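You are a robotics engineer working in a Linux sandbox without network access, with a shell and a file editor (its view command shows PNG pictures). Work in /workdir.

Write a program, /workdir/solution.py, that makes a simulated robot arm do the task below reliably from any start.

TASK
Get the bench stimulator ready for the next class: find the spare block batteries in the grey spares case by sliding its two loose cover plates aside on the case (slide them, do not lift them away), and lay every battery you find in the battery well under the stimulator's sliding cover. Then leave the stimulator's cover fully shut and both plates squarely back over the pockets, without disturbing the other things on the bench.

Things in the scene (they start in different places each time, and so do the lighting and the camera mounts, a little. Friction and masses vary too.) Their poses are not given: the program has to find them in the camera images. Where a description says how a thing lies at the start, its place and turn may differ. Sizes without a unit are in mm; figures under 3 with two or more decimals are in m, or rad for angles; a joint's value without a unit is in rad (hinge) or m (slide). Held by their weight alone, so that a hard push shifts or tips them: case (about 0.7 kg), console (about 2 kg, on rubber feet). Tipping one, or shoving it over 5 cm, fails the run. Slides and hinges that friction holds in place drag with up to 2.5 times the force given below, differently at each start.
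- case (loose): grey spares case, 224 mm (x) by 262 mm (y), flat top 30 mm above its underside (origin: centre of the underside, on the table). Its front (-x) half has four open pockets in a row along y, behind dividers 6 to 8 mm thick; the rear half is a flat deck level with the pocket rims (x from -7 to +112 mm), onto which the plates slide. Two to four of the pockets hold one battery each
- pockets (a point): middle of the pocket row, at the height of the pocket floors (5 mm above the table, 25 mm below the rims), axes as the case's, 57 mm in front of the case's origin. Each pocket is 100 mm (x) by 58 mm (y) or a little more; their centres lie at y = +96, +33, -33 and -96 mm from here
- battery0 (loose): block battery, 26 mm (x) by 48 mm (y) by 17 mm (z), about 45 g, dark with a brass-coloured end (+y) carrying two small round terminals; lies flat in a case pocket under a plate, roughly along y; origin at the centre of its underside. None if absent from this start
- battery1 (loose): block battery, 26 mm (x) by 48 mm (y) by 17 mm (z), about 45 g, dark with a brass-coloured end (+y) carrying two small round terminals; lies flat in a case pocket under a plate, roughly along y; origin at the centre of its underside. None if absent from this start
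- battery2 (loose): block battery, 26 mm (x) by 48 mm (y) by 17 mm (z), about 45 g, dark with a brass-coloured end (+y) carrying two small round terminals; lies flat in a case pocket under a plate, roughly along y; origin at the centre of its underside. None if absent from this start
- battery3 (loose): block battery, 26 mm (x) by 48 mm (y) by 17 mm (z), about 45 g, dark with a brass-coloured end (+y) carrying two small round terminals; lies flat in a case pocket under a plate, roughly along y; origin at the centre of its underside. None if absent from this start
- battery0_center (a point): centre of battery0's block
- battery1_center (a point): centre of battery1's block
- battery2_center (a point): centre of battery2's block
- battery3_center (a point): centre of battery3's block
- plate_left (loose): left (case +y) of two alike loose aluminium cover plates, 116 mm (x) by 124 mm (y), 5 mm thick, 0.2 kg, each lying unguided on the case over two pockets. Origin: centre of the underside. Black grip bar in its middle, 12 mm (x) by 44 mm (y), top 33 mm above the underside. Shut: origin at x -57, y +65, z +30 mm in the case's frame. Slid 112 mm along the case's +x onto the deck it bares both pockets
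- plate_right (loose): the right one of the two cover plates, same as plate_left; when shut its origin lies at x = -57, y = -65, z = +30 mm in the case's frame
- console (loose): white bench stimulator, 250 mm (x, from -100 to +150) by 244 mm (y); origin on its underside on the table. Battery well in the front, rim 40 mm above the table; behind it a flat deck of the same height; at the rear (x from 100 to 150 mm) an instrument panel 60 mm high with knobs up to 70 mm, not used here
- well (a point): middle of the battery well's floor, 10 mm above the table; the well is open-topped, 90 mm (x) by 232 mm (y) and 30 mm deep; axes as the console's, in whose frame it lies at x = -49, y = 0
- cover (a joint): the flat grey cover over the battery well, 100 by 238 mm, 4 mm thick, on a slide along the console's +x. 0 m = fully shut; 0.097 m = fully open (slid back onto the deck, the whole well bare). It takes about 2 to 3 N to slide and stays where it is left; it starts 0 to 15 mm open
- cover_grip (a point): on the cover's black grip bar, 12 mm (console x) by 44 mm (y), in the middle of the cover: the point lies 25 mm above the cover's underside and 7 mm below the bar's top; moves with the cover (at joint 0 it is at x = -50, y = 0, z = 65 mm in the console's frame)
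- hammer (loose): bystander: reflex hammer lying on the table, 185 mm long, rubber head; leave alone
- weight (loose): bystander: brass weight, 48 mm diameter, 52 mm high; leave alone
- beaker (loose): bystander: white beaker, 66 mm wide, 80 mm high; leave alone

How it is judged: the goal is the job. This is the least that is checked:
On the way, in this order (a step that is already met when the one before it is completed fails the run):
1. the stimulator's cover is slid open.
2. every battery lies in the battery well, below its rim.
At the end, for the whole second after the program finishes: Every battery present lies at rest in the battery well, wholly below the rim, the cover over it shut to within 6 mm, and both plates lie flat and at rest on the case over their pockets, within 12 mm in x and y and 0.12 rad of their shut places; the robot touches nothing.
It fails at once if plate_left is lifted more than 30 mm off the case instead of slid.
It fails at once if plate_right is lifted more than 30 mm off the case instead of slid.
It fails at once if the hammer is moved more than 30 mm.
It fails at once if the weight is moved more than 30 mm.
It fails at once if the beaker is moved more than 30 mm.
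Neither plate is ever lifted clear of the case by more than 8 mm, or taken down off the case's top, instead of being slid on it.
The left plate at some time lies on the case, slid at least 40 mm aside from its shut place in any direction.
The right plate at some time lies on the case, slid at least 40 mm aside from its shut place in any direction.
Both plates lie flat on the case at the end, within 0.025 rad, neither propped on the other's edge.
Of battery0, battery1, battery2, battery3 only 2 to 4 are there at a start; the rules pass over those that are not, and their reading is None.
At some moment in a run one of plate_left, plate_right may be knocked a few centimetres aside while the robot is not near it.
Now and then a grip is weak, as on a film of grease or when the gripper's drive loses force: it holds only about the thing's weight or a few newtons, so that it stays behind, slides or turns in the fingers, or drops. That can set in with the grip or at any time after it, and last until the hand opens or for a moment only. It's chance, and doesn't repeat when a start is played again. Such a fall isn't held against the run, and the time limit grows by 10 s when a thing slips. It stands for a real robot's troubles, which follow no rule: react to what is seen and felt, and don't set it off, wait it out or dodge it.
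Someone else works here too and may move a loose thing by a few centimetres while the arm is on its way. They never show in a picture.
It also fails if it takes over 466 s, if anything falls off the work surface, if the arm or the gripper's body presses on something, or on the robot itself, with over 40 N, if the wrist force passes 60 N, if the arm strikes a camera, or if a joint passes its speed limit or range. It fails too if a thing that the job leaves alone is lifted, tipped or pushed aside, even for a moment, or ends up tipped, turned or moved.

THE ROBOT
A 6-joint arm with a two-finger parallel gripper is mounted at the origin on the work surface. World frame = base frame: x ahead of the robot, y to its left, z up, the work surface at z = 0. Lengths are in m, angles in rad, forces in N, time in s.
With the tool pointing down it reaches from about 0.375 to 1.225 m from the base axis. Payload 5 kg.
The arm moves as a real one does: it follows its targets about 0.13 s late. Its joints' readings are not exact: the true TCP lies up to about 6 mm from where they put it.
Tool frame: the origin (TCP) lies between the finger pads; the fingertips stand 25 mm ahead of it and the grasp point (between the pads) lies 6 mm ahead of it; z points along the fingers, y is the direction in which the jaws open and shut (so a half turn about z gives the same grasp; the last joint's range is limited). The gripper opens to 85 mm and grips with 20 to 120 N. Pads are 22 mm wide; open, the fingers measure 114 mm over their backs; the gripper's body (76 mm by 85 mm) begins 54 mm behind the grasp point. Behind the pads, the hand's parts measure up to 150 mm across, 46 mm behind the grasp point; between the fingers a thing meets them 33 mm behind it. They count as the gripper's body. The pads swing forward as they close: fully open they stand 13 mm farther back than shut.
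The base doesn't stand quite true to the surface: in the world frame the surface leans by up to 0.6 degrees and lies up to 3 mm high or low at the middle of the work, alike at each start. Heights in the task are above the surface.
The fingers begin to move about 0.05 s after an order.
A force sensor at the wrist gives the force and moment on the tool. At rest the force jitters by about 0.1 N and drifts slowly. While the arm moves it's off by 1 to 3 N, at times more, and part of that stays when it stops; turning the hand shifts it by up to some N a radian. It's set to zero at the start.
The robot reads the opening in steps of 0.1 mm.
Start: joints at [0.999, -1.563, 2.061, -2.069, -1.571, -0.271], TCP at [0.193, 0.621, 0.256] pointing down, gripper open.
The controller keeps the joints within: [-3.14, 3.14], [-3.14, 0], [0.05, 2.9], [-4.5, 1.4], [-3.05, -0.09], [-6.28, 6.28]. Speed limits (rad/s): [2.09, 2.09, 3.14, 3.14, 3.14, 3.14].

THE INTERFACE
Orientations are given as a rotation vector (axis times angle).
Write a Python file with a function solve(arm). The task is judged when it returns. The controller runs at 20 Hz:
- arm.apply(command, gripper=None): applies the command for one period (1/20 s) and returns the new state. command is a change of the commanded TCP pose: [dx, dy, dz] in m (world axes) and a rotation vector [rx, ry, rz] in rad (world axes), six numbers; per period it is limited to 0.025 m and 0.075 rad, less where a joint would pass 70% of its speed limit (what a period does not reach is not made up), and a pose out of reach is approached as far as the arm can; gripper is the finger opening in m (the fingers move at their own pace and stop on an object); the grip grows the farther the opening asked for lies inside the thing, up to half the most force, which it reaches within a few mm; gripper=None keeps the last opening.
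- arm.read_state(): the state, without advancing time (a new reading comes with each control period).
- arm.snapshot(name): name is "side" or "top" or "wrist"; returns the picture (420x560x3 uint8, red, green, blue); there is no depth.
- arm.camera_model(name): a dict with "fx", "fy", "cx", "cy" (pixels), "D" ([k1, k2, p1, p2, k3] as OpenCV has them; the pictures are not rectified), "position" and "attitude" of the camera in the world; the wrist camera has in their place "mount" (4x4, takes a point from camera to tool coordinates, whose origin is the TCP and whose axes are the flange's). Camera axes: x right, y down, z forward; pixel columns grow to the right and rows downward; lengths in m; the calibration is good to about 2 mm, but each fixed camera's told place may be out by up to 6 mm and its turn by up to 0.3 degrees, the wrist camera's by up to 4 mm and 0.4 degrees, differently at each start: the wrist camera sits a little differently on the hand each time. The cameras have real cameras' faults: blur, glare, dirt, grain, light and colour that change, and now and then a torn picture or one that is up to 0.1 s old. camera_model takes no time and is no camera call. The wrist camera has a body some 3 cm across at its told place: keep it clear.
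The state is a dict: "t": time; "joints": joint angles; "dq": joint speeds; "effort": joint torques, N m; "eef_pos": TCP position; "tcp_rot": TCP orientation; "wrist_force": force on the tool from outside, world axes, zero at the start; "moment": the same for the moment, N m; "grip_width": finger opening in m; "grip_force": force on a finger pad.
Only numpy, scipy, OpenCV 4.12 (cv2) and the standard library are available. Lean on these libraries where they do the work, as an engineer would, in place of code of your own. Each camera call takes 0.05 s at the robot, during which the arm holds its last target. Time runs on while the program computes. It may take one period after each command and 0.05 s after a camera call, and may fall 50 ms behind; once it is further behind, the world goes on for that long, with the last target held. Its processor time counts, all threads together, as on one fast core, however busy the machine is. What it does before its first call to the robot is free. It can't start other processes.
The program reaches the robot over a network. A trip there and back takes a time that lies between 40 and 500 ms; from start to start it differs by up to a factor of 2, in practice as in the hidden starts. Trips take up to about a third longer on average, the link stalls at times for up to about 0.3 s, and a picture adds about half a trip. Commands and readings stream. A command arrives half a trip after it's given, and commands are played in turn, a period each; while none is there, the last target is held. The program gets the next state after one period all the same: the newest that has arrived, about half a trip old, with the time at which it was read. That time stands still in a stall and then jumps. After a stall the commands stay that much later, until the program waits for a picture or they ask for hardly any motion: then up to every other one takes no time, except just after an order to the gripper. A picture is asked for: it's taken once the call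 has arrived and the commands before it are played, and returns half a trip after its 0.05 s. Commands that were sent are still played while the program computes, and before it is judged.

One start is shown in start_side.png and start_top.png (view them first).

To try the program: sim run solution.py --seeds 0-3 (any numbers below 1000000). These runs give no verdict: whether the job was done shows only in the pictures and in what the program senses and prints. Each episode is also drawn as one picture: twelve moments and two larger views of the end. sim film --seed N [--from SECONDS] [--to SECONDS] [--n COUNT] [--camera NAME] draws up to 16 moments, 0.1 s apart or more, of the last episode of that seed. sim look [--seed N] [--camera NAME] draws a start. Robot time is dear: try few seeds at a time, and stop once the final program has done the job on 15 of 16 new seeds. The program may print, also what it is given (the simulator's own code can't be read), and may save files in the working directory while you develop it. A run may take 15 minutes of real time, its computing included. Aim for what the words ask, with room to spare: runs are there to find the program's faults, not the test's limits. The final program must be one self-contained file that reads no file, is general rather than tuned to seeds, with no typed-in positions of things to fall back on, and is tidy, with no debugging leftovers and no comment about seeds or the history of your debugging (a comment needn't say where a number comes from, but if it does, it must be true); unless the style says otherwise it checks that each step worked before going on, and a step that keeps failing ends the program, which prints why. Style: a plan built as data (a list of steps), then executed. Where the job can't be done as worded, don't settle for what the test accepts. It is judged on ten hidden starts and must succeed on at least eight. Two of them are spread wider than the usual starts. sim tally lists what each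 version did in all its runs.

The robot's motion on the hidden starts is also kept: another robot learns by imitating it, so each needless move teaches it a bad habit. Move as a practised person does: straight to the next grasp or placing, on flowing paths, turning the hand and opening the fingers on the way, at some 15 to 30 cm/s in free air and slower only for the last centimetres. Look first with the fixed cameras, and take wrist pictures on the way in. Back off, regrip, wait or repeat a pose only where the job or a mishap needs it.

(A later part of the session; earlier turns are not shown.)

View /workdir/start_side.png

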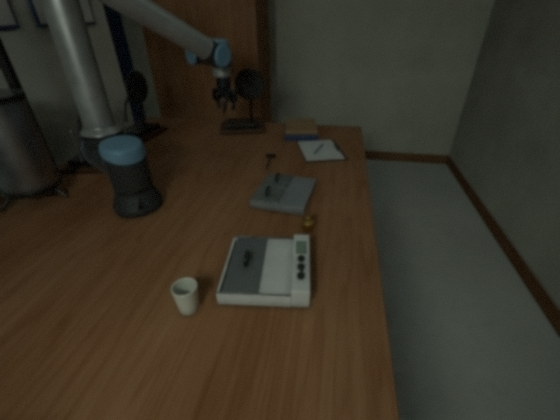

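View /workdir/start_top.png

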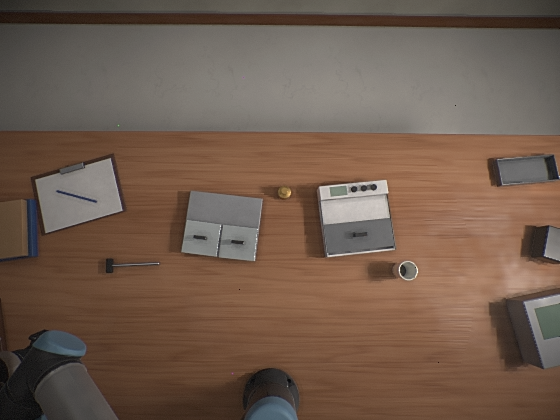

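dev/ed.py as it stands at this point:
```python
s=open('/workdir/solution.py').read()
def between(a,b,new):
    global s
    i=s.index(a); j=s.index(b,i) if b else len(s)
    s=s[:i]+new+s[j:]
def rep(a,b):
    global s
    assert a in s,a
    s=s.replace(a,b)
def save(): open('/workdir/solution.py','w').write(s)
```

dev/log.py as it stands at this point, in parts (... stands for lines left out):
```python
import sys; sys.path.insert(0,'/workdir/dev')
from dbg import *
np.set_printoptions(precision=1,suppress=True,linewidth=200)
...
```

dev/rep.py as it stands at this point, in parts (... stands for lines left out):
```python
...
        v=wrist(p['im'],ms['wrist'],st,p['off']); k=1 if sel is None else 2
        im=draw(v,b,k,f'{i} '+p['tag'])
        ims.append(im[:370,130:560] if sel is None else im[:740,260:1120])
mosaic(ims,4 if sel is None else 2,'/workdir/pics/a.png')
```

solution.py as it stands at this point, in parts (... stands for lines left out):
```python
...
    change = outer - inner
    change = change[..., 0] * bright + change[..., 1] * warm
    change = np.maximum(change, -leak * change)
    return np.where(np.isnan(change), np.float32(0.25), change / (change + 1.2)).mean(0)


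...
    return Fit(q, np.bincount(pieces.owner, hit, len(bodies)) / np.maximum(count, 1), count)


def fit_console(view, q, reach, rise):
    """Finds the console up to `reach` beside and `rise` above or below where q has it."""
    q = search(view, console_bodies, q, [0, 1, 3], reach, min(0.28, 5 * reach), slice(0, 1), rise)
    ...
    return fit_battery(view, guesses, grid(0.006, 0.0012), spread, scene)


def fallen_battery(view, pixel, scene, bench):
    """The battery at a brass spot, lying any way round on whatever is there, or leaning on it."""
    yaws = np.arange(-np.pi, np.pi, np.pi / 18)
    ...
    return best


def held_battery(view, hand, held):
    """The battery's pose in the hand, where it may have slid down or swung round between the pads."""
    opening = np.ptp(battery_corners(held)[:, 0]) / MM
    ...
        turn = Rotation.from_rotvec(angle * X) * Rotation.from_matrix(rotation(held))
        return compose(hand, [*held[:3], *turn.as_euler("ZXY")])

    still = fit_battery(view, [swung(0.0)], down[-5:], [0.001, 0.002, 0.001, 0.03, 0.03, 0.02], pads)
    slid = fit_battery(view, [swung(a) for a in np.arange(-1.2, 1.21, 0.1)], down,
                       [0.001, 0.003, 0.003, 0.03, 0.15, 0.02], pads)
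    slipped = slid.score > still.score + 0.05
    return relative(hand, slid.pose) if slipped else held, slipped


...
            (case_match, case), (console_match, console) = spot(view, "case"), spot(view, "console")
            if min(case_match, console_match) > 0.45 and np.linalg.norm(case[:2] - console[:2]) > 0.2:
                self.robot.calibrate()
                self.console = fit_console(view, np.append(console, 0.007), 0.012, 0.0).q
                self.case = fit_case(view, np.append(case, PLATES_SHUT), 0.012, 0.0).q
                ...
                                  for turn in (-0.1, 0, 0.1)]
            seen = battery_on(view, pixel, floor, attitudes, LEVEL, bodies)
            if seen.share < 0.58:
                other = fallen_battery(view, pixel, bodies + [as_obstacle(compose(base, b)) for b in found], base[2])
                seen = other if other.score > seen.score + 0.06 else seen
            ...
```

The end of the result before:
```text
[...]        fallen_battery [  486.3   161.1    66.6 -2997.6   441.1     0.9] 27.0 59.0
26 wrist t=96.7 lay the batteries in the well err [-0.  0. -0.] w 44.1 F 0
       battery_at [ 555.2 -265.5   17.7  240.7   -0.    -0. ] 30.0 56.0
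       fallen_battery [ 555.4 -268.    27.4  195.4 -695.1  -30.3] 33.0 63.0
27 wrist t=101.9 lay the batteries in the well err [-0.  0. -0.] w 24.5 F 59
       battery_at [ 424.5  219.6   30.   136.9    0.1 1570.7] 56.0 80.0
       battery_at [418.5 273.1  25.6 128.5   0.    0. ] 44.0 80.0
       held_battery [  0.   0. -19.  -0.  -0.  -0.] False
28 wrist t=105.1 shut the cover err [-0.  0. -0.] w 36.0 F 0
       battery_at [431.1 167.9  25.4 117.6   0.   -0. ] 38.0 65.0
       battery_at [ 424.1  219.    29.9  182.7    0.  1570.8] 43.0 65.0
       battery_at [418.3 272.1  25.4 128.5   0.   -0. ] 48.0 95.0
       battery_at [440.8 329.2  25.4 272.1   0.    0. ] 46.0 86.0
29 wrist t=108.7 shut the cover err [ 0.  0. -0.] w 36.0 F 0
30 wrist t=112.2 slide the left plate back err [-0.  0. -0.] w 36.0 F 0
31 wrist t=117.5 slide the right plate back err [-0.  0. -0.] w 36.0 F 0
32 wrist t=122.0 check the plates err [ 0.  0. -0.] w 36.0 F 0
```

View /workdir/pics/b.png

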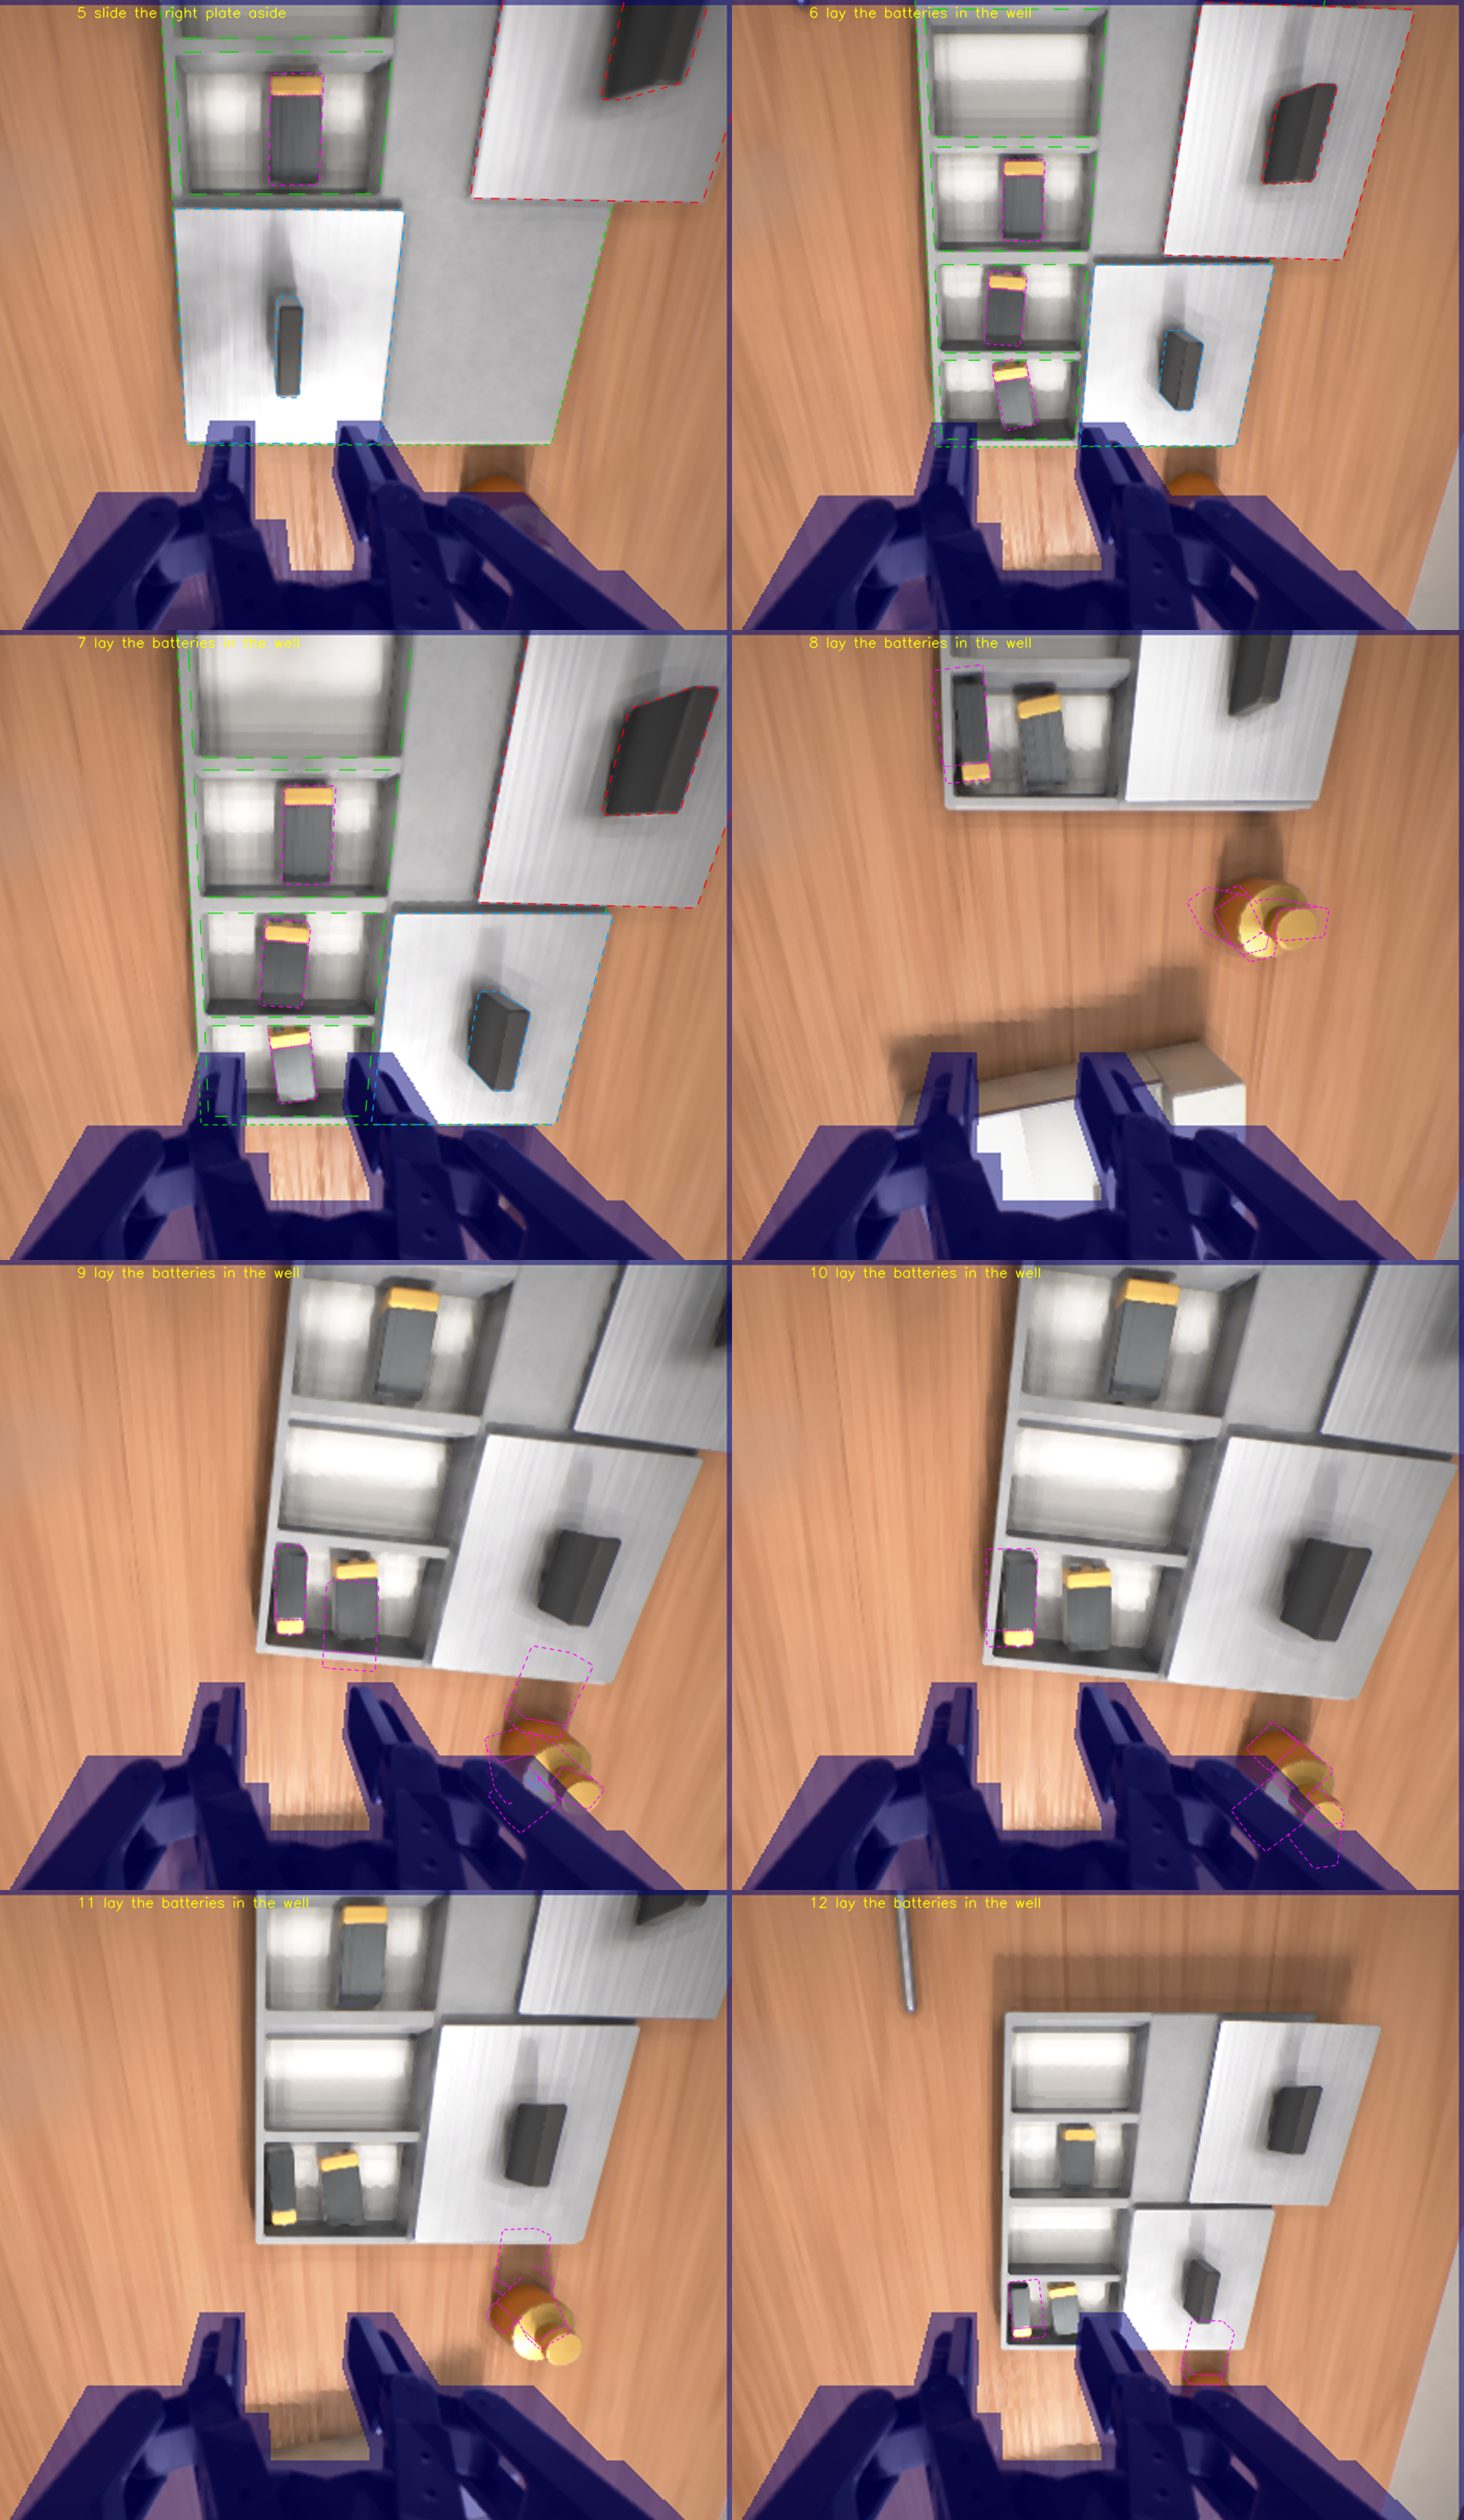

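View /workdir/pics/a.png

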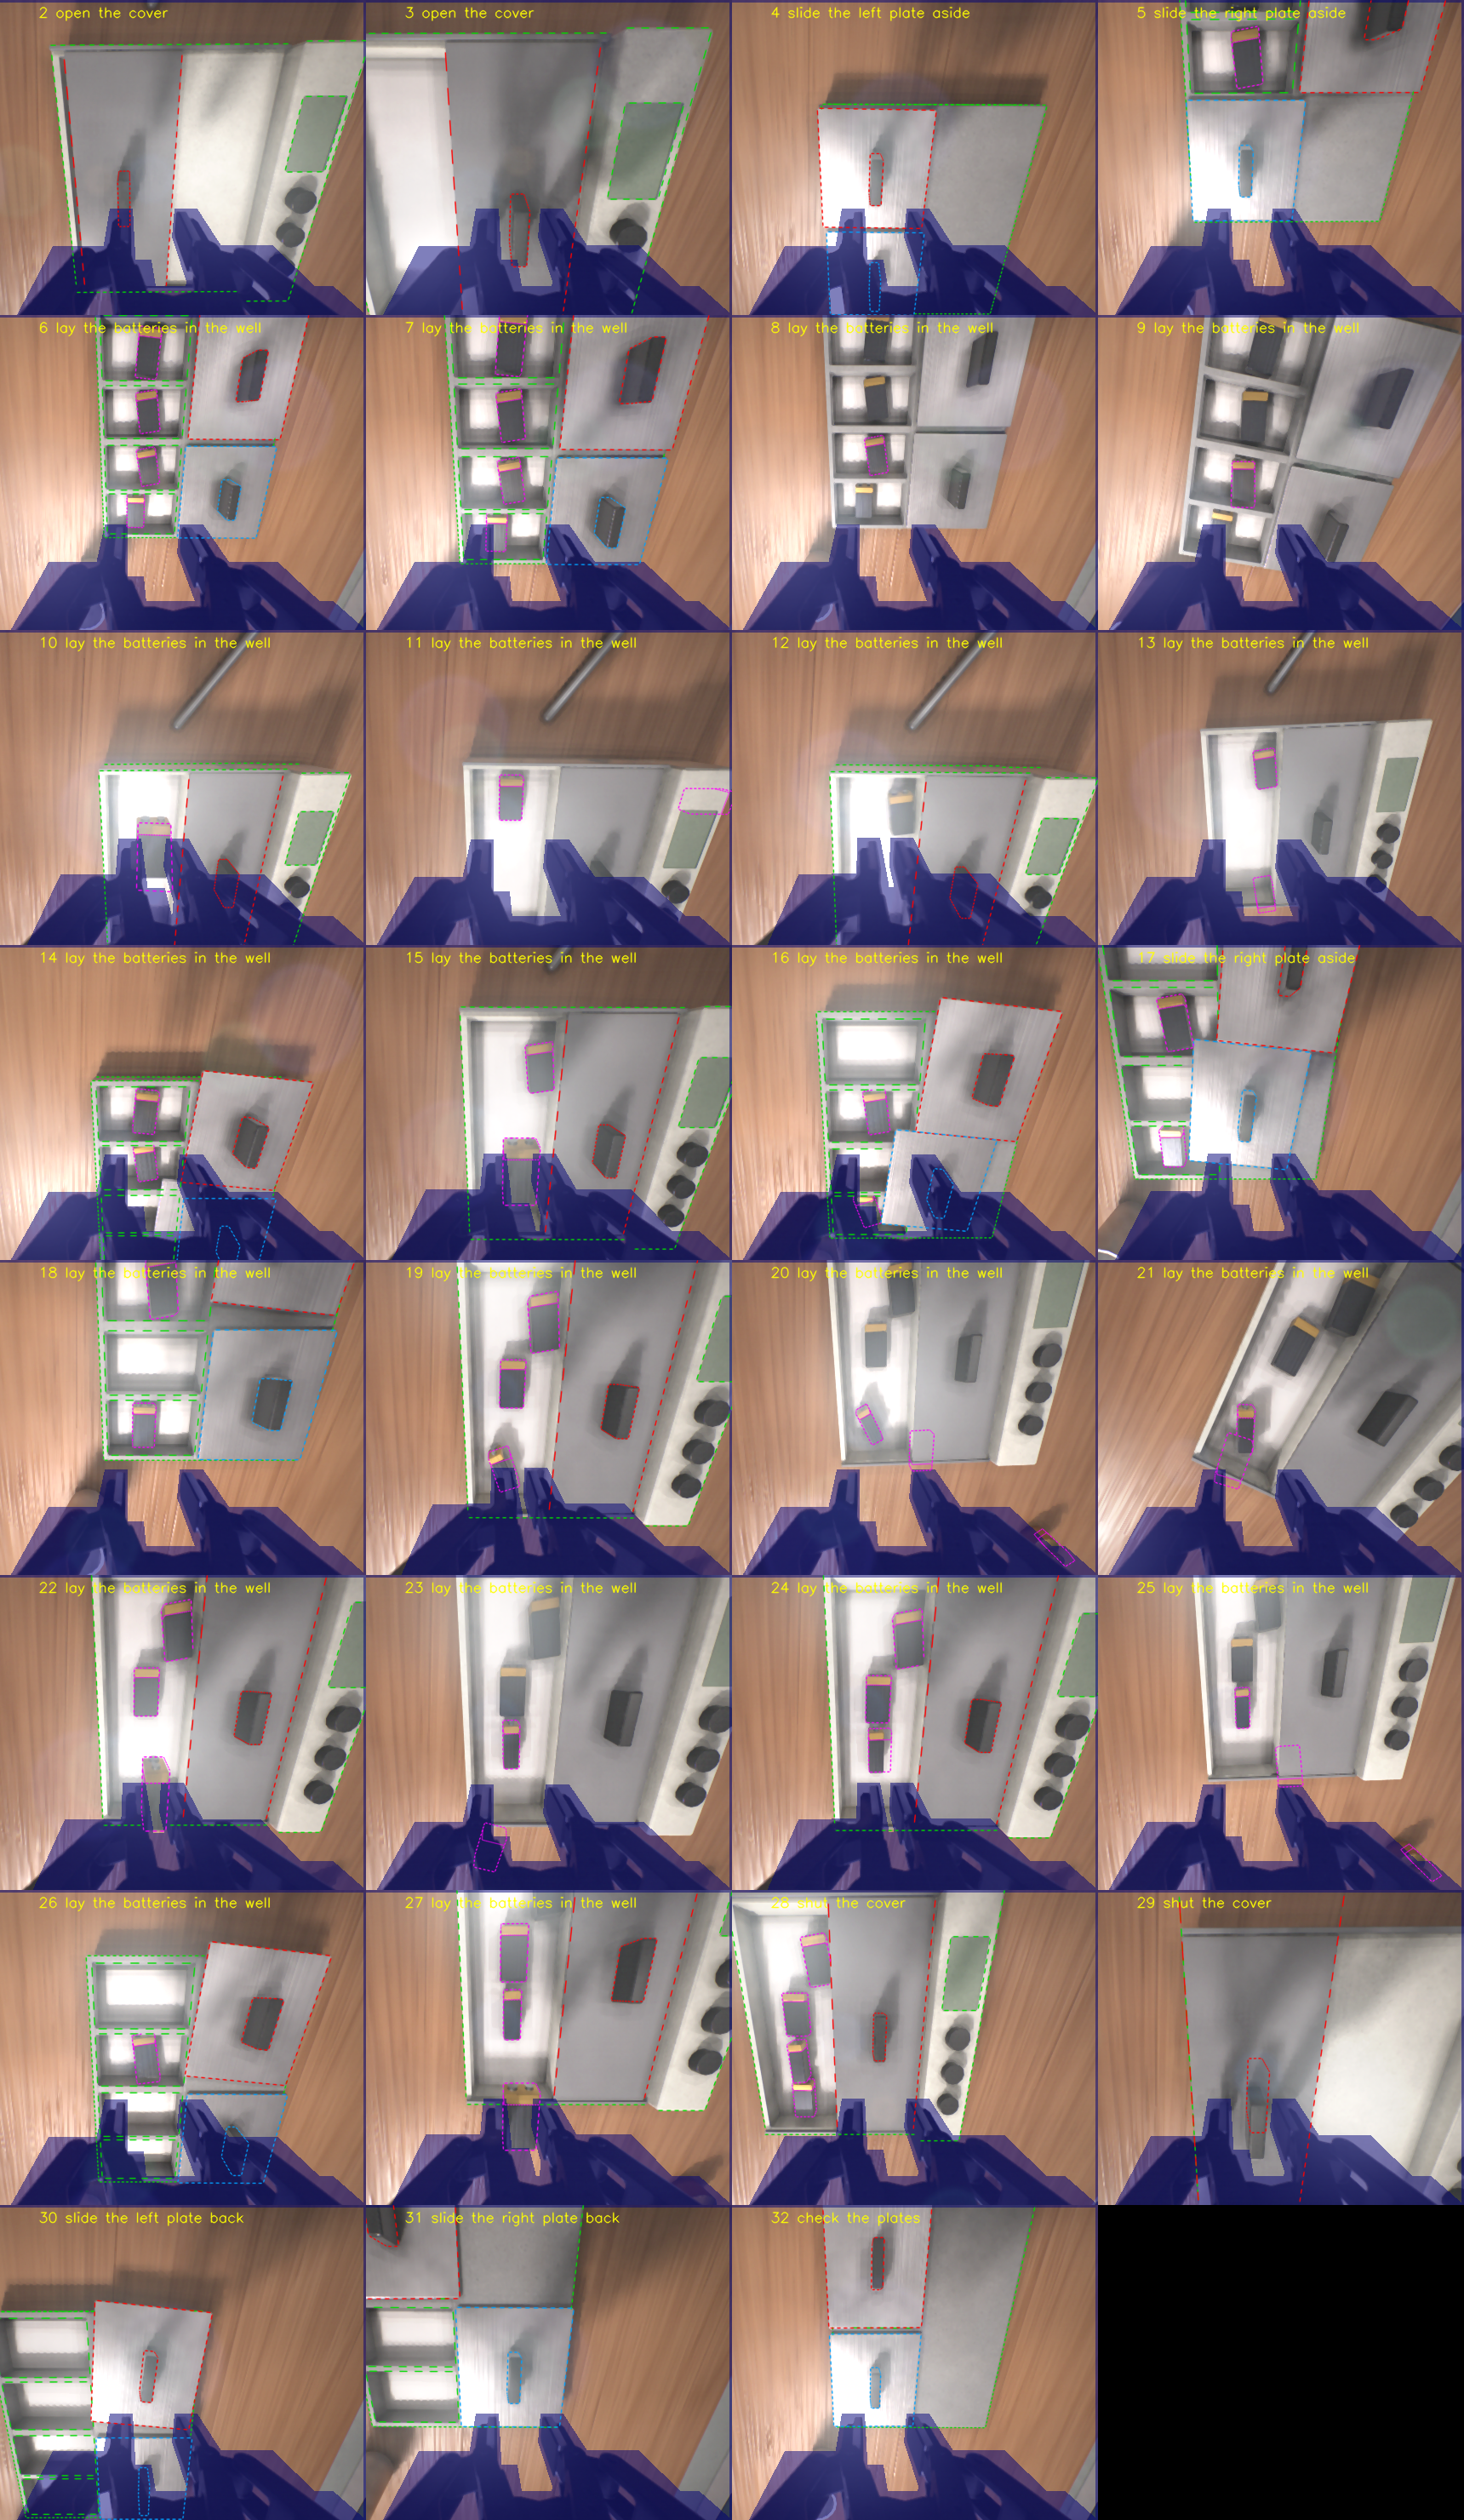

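```bash
cd /workdir; python3 - <<'E'
import sys; sys.path.insert(0,'dev')
from ed import *
rep("np.float32(0.25), change","np.float32(0.15), change")
between("def blobs","def held_battery",'''# A patch of brass colour in a picture: its middle and its mask.
Patch = namedtuple("Patch", "pixel mask")


def patches(strength, threshold):
    """The patches above a threshold, strongest first, each trimmed to half of its own strength."""
    n, labels, stats, _ = cv2.connectedComponentsWithStats(np.uint8(strength > threshold))
    masks = [labels == i for i in range(1, n) if stats[i, cv2.CC_STAT_AREA] >= 25]
    masks = [mask & (strength > 0.5 * np.percentile(strength[mask], 90)) for mask in masks]
    return [Patch(np.argwhere(mask).mean(0)[::-1], mask) for mask in sorted(masks, key=lambda m: -strength[m].max())]


def brass_within(view, opening, lids):
    """Patches of brass against the grey or white inside of an opening, where no lid is over it."""
    inside = view.region(opening) & (view.free > 0) & ~np.any([view.region(lid) for lid in lids], axis=0)
    if inside.sum() < 100:
        return []
    warmth = (view.shades[..., 1] - np.median(view.shades[inside, 1])) * inside
    return patches(warmth, max(0.6, 0.3 * warmth.max()))[:6]


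def brass_anywhere(view):
    """Small patches that are yellower than what is round them, be that wood or grey."""
    rgb = np.sqrt(cv2.GaussianBlur(view.image.astype(np.float32), (0, 0), 1.0) + 4)
    yellow = cv2.morphologyEx(rgb @ np.float32([-0.2, 1, -0.8]), cv2.MORPH_TOPHAT, np.ones((31, 31))) * view.free
    return patches(yellow, max(0.4, 0.25 * yellow.max()))[:8]


def likeness(view, patch, pose, blockers):
    """How well (0 to 1) the patch is just this battery's brass end, with a colourless block beside it."""
    def upper(y0, y1):
        box = np.array([-11.5, 11.5, y0, y1, -7, 7])
        faces = [np.array(list(itertools.product(*(np.linspace(*box[2 * k:2 * k + 2], 6) if k != axis
                                                   else [box[2 * k + (up > 0)] + 1.4 * np.sign(up)] for k in range(3)))))
                 for axis, up in enumerate(rotation(pose)[2]) if abs(up) > 0.7]
        points = to_world(pose, np.vstack(faces or [np.zeros((1, 3))]) * MM)
        return view.project(points[view.sees(points, blockers)])[None]

    band = view.region(to_world(pose, corners((-13.5, 13.5, BAND_START - 1, 25, -9, 9)) * MM))
    covered = (band & patch.mask).sum() / patch.mask.sum()
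    if abs(rotation(pose)[2, 1]) > 0.95:
        return covered * min(1.0, patch.mask.sum() / (0.5 * band.sum() + 1))
    brass, block = upper(BAND_START + 1.5, 21.5), upper(-21, BAND_START - 2)
    if brass.size < 20 or block.size < 20:
        return 0.0
    tint = view.shades[..., 1] / view.shades[..., 0]
    colourless = (view.sample(tint, block) < 0.55 * np.median(tint[patch.mask])).mean()
    return covered * view.sample(np.float32(patch.mask), brass).mean() * colourless


def rests(pose, scene, bench):
    """Whether a battery could lie so: inside nothing, and borne up on all sides of its middle."""
    points = to_world(pose, np.vstack([box_points(BLOCK, (1.5, 1.5), z, 12) for z in (-7, 0, 7)]))
    gaps, tops = plan_gaps(points, scene)
    if (np.maximum(gaps, points[:, 2:] - tops) < -0.002).any() or points[:, 2].min() < bench - 0.002:
        return False
    borne = points[points[:, 2] - np.where(gaps < 0.002, tops, bench).max(1) < 0.0055]
    return len(borne) > 0 and cv2.pointPolygonTest(cv2.convexHull(np.float32((borne - pose[:3])[:, :2] / MM)), (0, 0), True) > -2


# A battery as seen: its pose, the contrast along its edges and its likeness (both 0 to 1).
Sighting = namedtuple("Sighting", "pose contrast likeness")
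LEVEL = [0.004, 0.004, 0.0004, 0.12, 0.002, 0.002]      # how far a pose's six numbers may be off
LEANING = [0.004, 0.004, 0.004, 0.12, 0.2, 0.2]


def merit(sighting):
    return sighting.contrast * sighting.likeness


def fit_battery(view, guesses, shifts, spread, blockers):
    """Refines the best of the guessed poses, each tried with all the shifts; returns pose and contrast."""
    scores = np.array([scan(view, [(BATTERY, pose)], shifts, 1.4, blockers) for pose in guesses])
    i, j = np.unravel_index(scores.argmax(), scores.shape)
    fit = refine(view, lambda q: [(BATTERY, q)], guesses[i] + np.pad(shifts[j], (0, 3)), spread, blockers,
                 widths=(2, 1.5, 1.5))
    return fit.q, scan(view, [(BATTERY, fit.q)], np.zeros((1, 3)), 1.4, blockers)[0]


def battery_on(view, patch, floor, attitudes, spread, scene):
    """The battery, in one of the attitudes (yaw, pitch, roll) on a floor, whose brass end is the patch."""
    guesses = []
    for attitude in attitudes:
        pose = np.array([0, 0, 0, *attitude])
        band, height = band_of(pose), floor - battery_corners(pose)[:, 2].min()
        pose[:3] = view.at_height(patch.pixel, height + band[2]) - band
        guesses.append(pose)
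    pose, contrast = fit_battery(view, guesses, grid(0.006, 0.0012), spread, scene)
    return Sighting(pose, contrast, likeness(view, patch, pose, scene))


def fallen_battery(view, patch, scene, bench):
    """The battery at a brass patch, lying any way round on whatever is there, or leaning on it."""
    yaws = np.arange(-np.pi, np.pi, np.pi / 18)
    lies = [([(yaw, 0, roll) for yaw in yaws], LEVEL, 1.0) for roll in (0, np.pi / 2)]
    lies += [([(yaw, pitch, 0) for yaw in yaws[:18] for pitch in (-np.pi / 2, np.pi / 2)], LEVEL, 0.9)]
    lies += [([(yaw, *tilt) for yaw in yaws for tilt in tilts], LEANING, 0.85)
             for tilts in ([(0.6, 0), (-0.6, 0)], [(0, 0.7), (0, -0.7)])]
    floors = np.append(bench, plan_gaps(np.zeros(3), scene)[1])
    best = Sighting(None, 0.0, 0.0)
    for floor in floors[np.unique(floors.round(3), return_index=True)[1]]:
        gaps, tops = plan_gaps(view.at_height(patch.pixel, floor + 0.015) + grid(0.024, 0.003), scene)
        if not np.isclose(np.where(gaps < 0, tops, bench).max(1), floor, atol=MM).any():
            continue
        for attitudes, spread, odds in lies:
            if merit(best) < 0.5 * odds or spread is LEVEL:
                seen = battery_on(view, patch, floor, attitudes, spread, scene)
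                seen = seen._replace(likeness=odds * seen.likeness)
                if merit(seen) > merit(best) and rests(seen.pose, scene, bench):
                    best = seen
    return best


''')
rep('''    still = fit_battery(view, [swung(0.0)], down[-5:], [0.001, 0.002, 0.001, 0.03, 0.03, 0.02], pads)
    slid = fit_battery(view, [swung(a) for a in np.arange(-1.2, 1.21, 0.1)], down,
                       [0.001, 0.003, 0.003, 0.03, 0.15, 0.02], pads)
    slipped = slid.score > still.score + 0.05
    return relative(hand, slid.pose) if slipped else held, slipped''','''    _, as_grasped = fit_battery(view, [swung(0.0)], down[-6:], [0.001, 0.002, 0.001, 0.03, 0.03, 0.02], pads)
    pose, as_slipped = fit_battery(view, [swung(a) for a in np.arange(-1.5, 1.51, 0.1)], down,
                                   [0.001, 0.003, 0.003, 0.03, 0.15, 0.02], pads)
    slipped = as_slipped > as_grasped + 0.05
    return relative(hand, pose) if slipped else held, slipped''')
save()
E
cat > dev/t8.py <<'E'
import sys; sys.path.insert(0,'/workdir/dev')
from dbg import *
ims=[]
for key in sys.argv[1:]:
  R=load(key)
  for i,p in enumerate(R['pics']):
    names=[n for n,_ in p['fits']]
    if 'fallen_battery' not in names or 'fit_case' in names or 'fit_console' in names: continue
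    v=wrist(p['im'],R['ms']['wrist'],p['st'],p['off']); known=p['known']
    sc=case_bodies(p['case'])+console_bodies(p['console'])+[as_obstacle(b) for b in known]; b=[]
    for pa in brass_anywhere(v):
        if all(np.linalg.norm(pa.pixel-v.project(band_of(k)))>10 for k in known):
            t=time.process_time(); s=fallen_battery(v,pa,sc,(p['case'][2]+p['console'][2])/2)
            print(key,i,pa.pixel.round(),pa.mask.sum(),None if s.pose is None else s.pose*1e3,'%.2f %.2f'%s[1:],'%.1fs'%(time.process_time()-t))
            if s.likeness>.3: b.append((BATTERY,s.pose))
    ims.append(draw(v,b,1,f'{key} {i}')[:330,150:520])
mosaic(ims,5,'pics/a.png')
E
python3 dev/t8.py 4300323 4266261 4564713 | head -90
```

View /workdir/pics/a.png

```text
4300323 8 [297. 149.] 174 [ 562.8 -332.2   17.6  260.3   -0.     0. ] 0.45 0.97 0.4s
4300323 8 [378. 255.] 66 None 0.00 0.00 0.8s
4300323 9 [300. 176.] 235 [  560.3  -316.7    33.1 -2235.7 -1570.7    -0. ] 0.32 0.64 0.9s
4300323 9 [442. 285.] 39 [  665.5  -342.8    82.3 -2287.3    11.9  -655.9] 0.20 0.21 1.1s
4300323 9 [554.  48.] 61 [  684.9  -179.2    47.6 -1496.5     0.      0. ] 0.19 0.25 1.4s
4300323 9 [283. 299.] 75 None 0.00 0.00 0.9s
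4300323 9 [306. 300.] 31 [  596.5  -420.7    33.2 -3070.8  1570.8     0. ] 0.21 0.07 1.2s
4300323 11 [300. 179.] 254 [410.3 335.1  25.9 134.2   0.    0. ] 0.47 0.99 0.5s
4300323 11 [503. 329.] 33 [  684.6   205.2    29.8  -698.1 -1570.8     0. ] 0.14 0.12 0.9s
4300323 11 [495. 314.] 72 [  665.4   230.6    29.8 -1571.3 -1570.8     0. ] 0.09 0.15 0.9s
4300323 11 [479. 300.] 39 [  638.    245.7    29.8 -1047.2 -1570.8     0. ] 0.12 0.11 1.1s
4300323 11 [552. 205.] 61 [  575.2   377.7    75.7 -1755.     -0.     -0. ] 0.13 0.21 0.6s
4300323 13 [324. 146.] 175 [441.9 329.5  25.9 235.7  -0.    0. ] 0.49 0.87 0.3s
4300323 13 [330. 331.] 530 None 0.00 0.00 1.2s
4300323 13 [457. 282.] 61 [  646.9   184.4    29.8  -523.6 -1570.8     0. ] 0.09 0.28 0.8s
4300323 13 [364.   5.] 26 [467.4 455.3  20.7 976.9 -13.  701.8] 0.21 0.07 0.3s
4300323 13 [467. 253.] 70 [  644.6   232.8    29.8 -2267.6 -1570.8    -0. ] 0.05 0.19 0.9s
4300323 13 [ 52. 413.] 66 [   20.    -98.1    22.  -1952.3    18.1   793.2] 0.24 0.65 0.3s
4300323 13 [142. 360.] 26 [  225.2    56.8    29.8 -1563.7  1570.8     0. ] 0.13 0.11 0.3s
4300323 20 [502. 330.] 48 [  763.     -1.     30.3  -576.2 -1570.8     0. ] 0.20 0.27 0.3s
4300323 20 [284. 180.] 104 [ 419.6  178.1   30.3  577.5   -0.  1570.9] 0.33 0.91 0.3s
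4300323 20 [358. 243.] 170 [  487.7   162.9    66.5 -2784.9    97.6   589.9] 0.21 0.73 1.2s
4300323 20 [146. 329.] 33 [  221.1   -48.8    30.3 -1568.9 -1570.8    -0. ] 0.10 0.17 0.3s
4300323 21 [303. 180.] 181 [ 420.7  179.2   30.3  550.5    0.  1570.7] 0.41 0.90 0.6s
4300323 21 [288. 262.] 167 [  448.8   116.1    30.3  -859.9 -1570.8    -0. ] 0.09 0.50 1.2s
4300323 21 [494. 320.] 62 [  602.4   200.8   101.3  -346.  -1570.8    -0. ] 0.13 0.10 1.2s
4300323 21 [475. 293.] 26 [  650.3   197.7    30.3  -697.  -1570.8    -0. ] 0.06 0.07 1.4s
4300323 23 [300. 182.] 181 [ 424.8  219.1   30.2  146.1    0.  1570.6] 0.52 0.97 0.4s
4300323 23 [552. 208.] 245 [ 637.7  249.9   30.3 -174.5 1570.8    0. ] 0.13 0.35 1.3s
4300323 23 [284. 302.] 100 [  428.9    92.3    30.3 -2094.3 -1570.8    -0. ] 0.14 0.37 0.9s
4300323 23 [514. 264.] 70 [  673.2   174.2    30.3 -2618.2 -1570.8     0. ] 0.07 0.17 1.2s
4300323 23 [528. 243.] 86 [  674.5   200.3    30.3 -1396.3 -1570.8     0. ] 0.10 0.17 1.1s
4300323 23 [526. 224.] 53 [  582.3   242.4   101.3  -313.6 -1570.8    -0. ] 0.20 0.07 1.1s
4300323 25 [299. 138.] 122 [ 424.4  219.1   30.3  126.2    0.  1570.7] 0.57 0.86 0.4s
4300323 25 [504. 331.] 58 [  757.7     2.8    30.3  -563.8 -1570.8     0. ] 0.19 0.28 0.3s
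4300323 25 [359. 243.] 219 [  487.7   163.3    66.4 -2782.1   111.1   557.8] 0.24 0.75 1.2s
4300323 25 [268. 244.] 35 [  399.7   109.5    30.3 -3143.7 -1570.8     0. ] 0.15 0.16 1.2s
4266261 9 [298.  44.] 220 [  394.4   -83.8    13.9 -2748.1    -0.      0. ] 0.40 0.91 0.3s
4266261 9 [441. 259.] 159 [ 532.3 -303.8   82.5 2296.5   -0.    -0. ] 0.21 0.05 1.2s
4266261 9 [490. 140.] 79 [  531.   -208.6    88.  -2983.6  1570.9    -0. ] 0.14 0.10 0.5s
4266261 9 [465. 182.] 760 [  537.9  -242.9    88.  -1699.  -1570.8    -0. ] 0.17 0.54 0.5s
4266261 9 [450. 220.] 89 None 0.00 0.00 1.2s
4266261 10 [299. 214.] 163 [  394.3   -81.6    13.9 -2748.6    -0.      0. ] 0.41 0.87 0.3s
4266261 10 [295. 292.] 152 [ 437.2 -158.7   56.5 1453.8   -0.     0. ] 0.22 0.64 1.1s
4266261 13 [302.  89.] 195 [ 434.7  -48.8   14.  -234.6   -0.     0. ] 0.58 0.95 0.1s
4266261 13 [425. 268.] 1449 [ 545.1 -236.7   77.1  -77.9    0.  1570.8] 0.15 0.07 0.5s
4266261 13 [  7. 126.] 28 [  101.6   -11.8    29.6 -1699.1 -1570.8    -0. ] 0.25 0.08 0.3s
4266261 13 [308. 141.] 38 [  432.6   -56.6    14.1 -3275.1    -0.     -0. ] 0.43 0.08 0.3s
4266261 14 [299. 179.] 210 [ 434.6  -49.    14.  -278.6    0.     0. ] 0.39 0.87 0.3s
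4266261 14 [286. 303.] 39 None 0.00 0.00 1.0s
4564713 8 [273.  83.] 158 [  536.1    94.6    35.2 -1481.1 -1570.8     0. ] 0.52 0.46 0.8s
4564713 8 [438. 178.] 366 [  706.9   -16.1    28.5 -2072.5  1570.8     0. ] 0.20 0.66 0.3s
4564713 8 [467. 173.] 181 [ 732.   -20.    28.5 -231.4 1570.8   -0. ] 0.23 0.47 0.3s
4564713 8 [418. 167.] 162 [  707.6   -12.2    28.5  -372.7 -1570.8     0. ] 0.17 0.39 0.3s
4564713 8 [448. 172.] 36 [  727.8    -4.9    19.9 -3131.8  -101.9  -789.4] 0.25 0.13 0.3s
4564713 9 [300. 215.] 133 [  537.9   102.7    24.2 -3145.     -0.   1570.7] 0.49 1.00 0.6s
4564713 9 [455. 291.] 1369 [ 705.7   13.9   28.6 -605.3 1570.8   -0. ] 0.22 0.36 0.3s
4564713 9 [554. 398.] 31 [  932.6  -202.3    28.6  -682.4 -1570.8    -0. ] 0.12 0.19 0.3s
4564713 9 [349. 243.] 265 [ 591.6   81.    42.7 2803.2  117.1 -628.5] 0.27 0.67 1.2s
4564713 10 [298. 222.] 147 [  538.    102.2    24.2 -3152.1    -0.   1570.7] 0.47 1.00 0.5s
4564713 10 [462. 300.] 1143 [ 700.4   17.5   28.5 -584.3 1570.8   -0. ] 0.21 0.46 0.3s
4564713 10 [358. 250.] 119 None 0.00 0.00 1.2s
4564713 10 [553. 137.] 123 [  709.    164.2    54.1 -1687.3     0.   1570.8] 0.18 0.95 0.8s
4564713 10 [553. 398.] 34 [  910.6  -175.1    28.6  -689.7 -1570.8    -0. ] 0.12 0.18 0.3s
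4564713 11 [296. 192.] 103 [  537.7   101.7    24.1 -3168.4     0.   1570.8] 0.46 1.00 0.6s
4564713 11 [445. 255.] 1503 [  709.6     0.3    28.6 -1584.9  1570.8    -0. ] 0.22 0.34 0.3s
4564713 11 [555.  70.] 45 [  762.5   184.     56.2 -2632.9   -14.2  -654.8] 0.21 0.58 0.6s
4564713 12 [407. 287.] 175 [  700.9    24.3    28.6 -2322.3  1570.8    -0. ] 0.28 0.87 0.9s
4564713 12 [300. 260.] 68 [  536.9   102.     24.1 -3147.6     0.   1570.8] 0.41 0.99 0.9s
4564713 12 [552. 389.] 104 [ 1028.7  -264.4    28.5  -162.  -1570.8    -0. ] 0.10 0.21 0.3s
4564713 12 [  7. 371.] 70 [  -67.4  -105.3    28.6 -1777.5 -1570.8     0. ] 0.14 0.50 0.3s
4564713 12 [277. 265.] 40 [  508.6    90.8    28.5 -1519.5  1570.9    -0. ] 0.27 0.18 0.8s
4564713 13 [293. 227.] 141 [  538.1   101.9    24.1 -3160.5     0.   1570.8] 0.47 1.00 0.5s
4564713 13 [457. 296.] 1021 [ 701.2   18.3   28.5 -557.7 1570.8   -0. ] 0.25 0.49 0.3s
4564713 13 [367. 254.] 60 [ 611.9   83.5   51.  2607.9  -10.5 -689.6] 0.29 0.52 1.1s
4564713 13 [554. 398.] 30 [ 855.5 -130.1   28.6 -830.1 1570.8    0. ] 0.12 0.13 0.3s
4564713 14 [298. 221.] 151 [  537.9   102.1    24.2 -3154.8    -0.   1570.7] 0.48 1.00 0.5s
4564713 14 [464. 299.] 1402 [ 704.4   14.6   28.5 -626.9 1570.8   -0. ] 0.24 0.39 0.3s
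4564713 14 [355. 248.] 129 None 0.00 0.00 1.2s
4564713 14 [553. 132.] 125 [  709.    163.8    54.1 -1690.9     0.   1570.8] 0.19 0.96 0.8s
4564713 14 [554. 398.] 29 [  910.7  -185.3    28.6  -686.1 -1570.8    -0. ] 0.13 0.16 0.3s
4564713 15 [298. 221.] 147 [  537.9   102.3    24.2 -3156.4    -0.   1570.7] 0.48 1.00 0.5s
4564713 15 [464. 299.] 1336 [ 704.1   15.2   28.5 -595.3 1570.8   -0. ] 0.23 0.41 0.3s
4564713 15 [356. 248.] 138 None 0.00 0.00 1.1s
4564713 15 [553. 134.] 122 [  709.    164.1    54.1 -1691.5     0.   1570.8] 0.18 0.98 0.8s
4564713 15 [554. 398.] 29 [  912.   -183.1    28.6  -685.4 -1570.8    -0. ] 0.13 0.16 0.3s
4564713 16 [298. 221.] 143 [  537.9   102.2    24.2 -3156.7    -0.   1570.6] 0.49 1.00 0.6s
4564713 16 [464. 299.] 1333 [ 703.9   15.2   28.5 -596.  1570.8   -0. ] 0.23 0.41 0.3s
4564713 16 [356. 248.] 134 None 0.00 0.00 1.1s
4564713 16 [553. 134.] 121 [  709.1   164.1    54.1 -1692.6     0.   1570.8] 0.18 0.98 0.8s
Exception ignored on flushing sys.stdout:
BrokenPipeError: [Errno 32] Broken pipe
```

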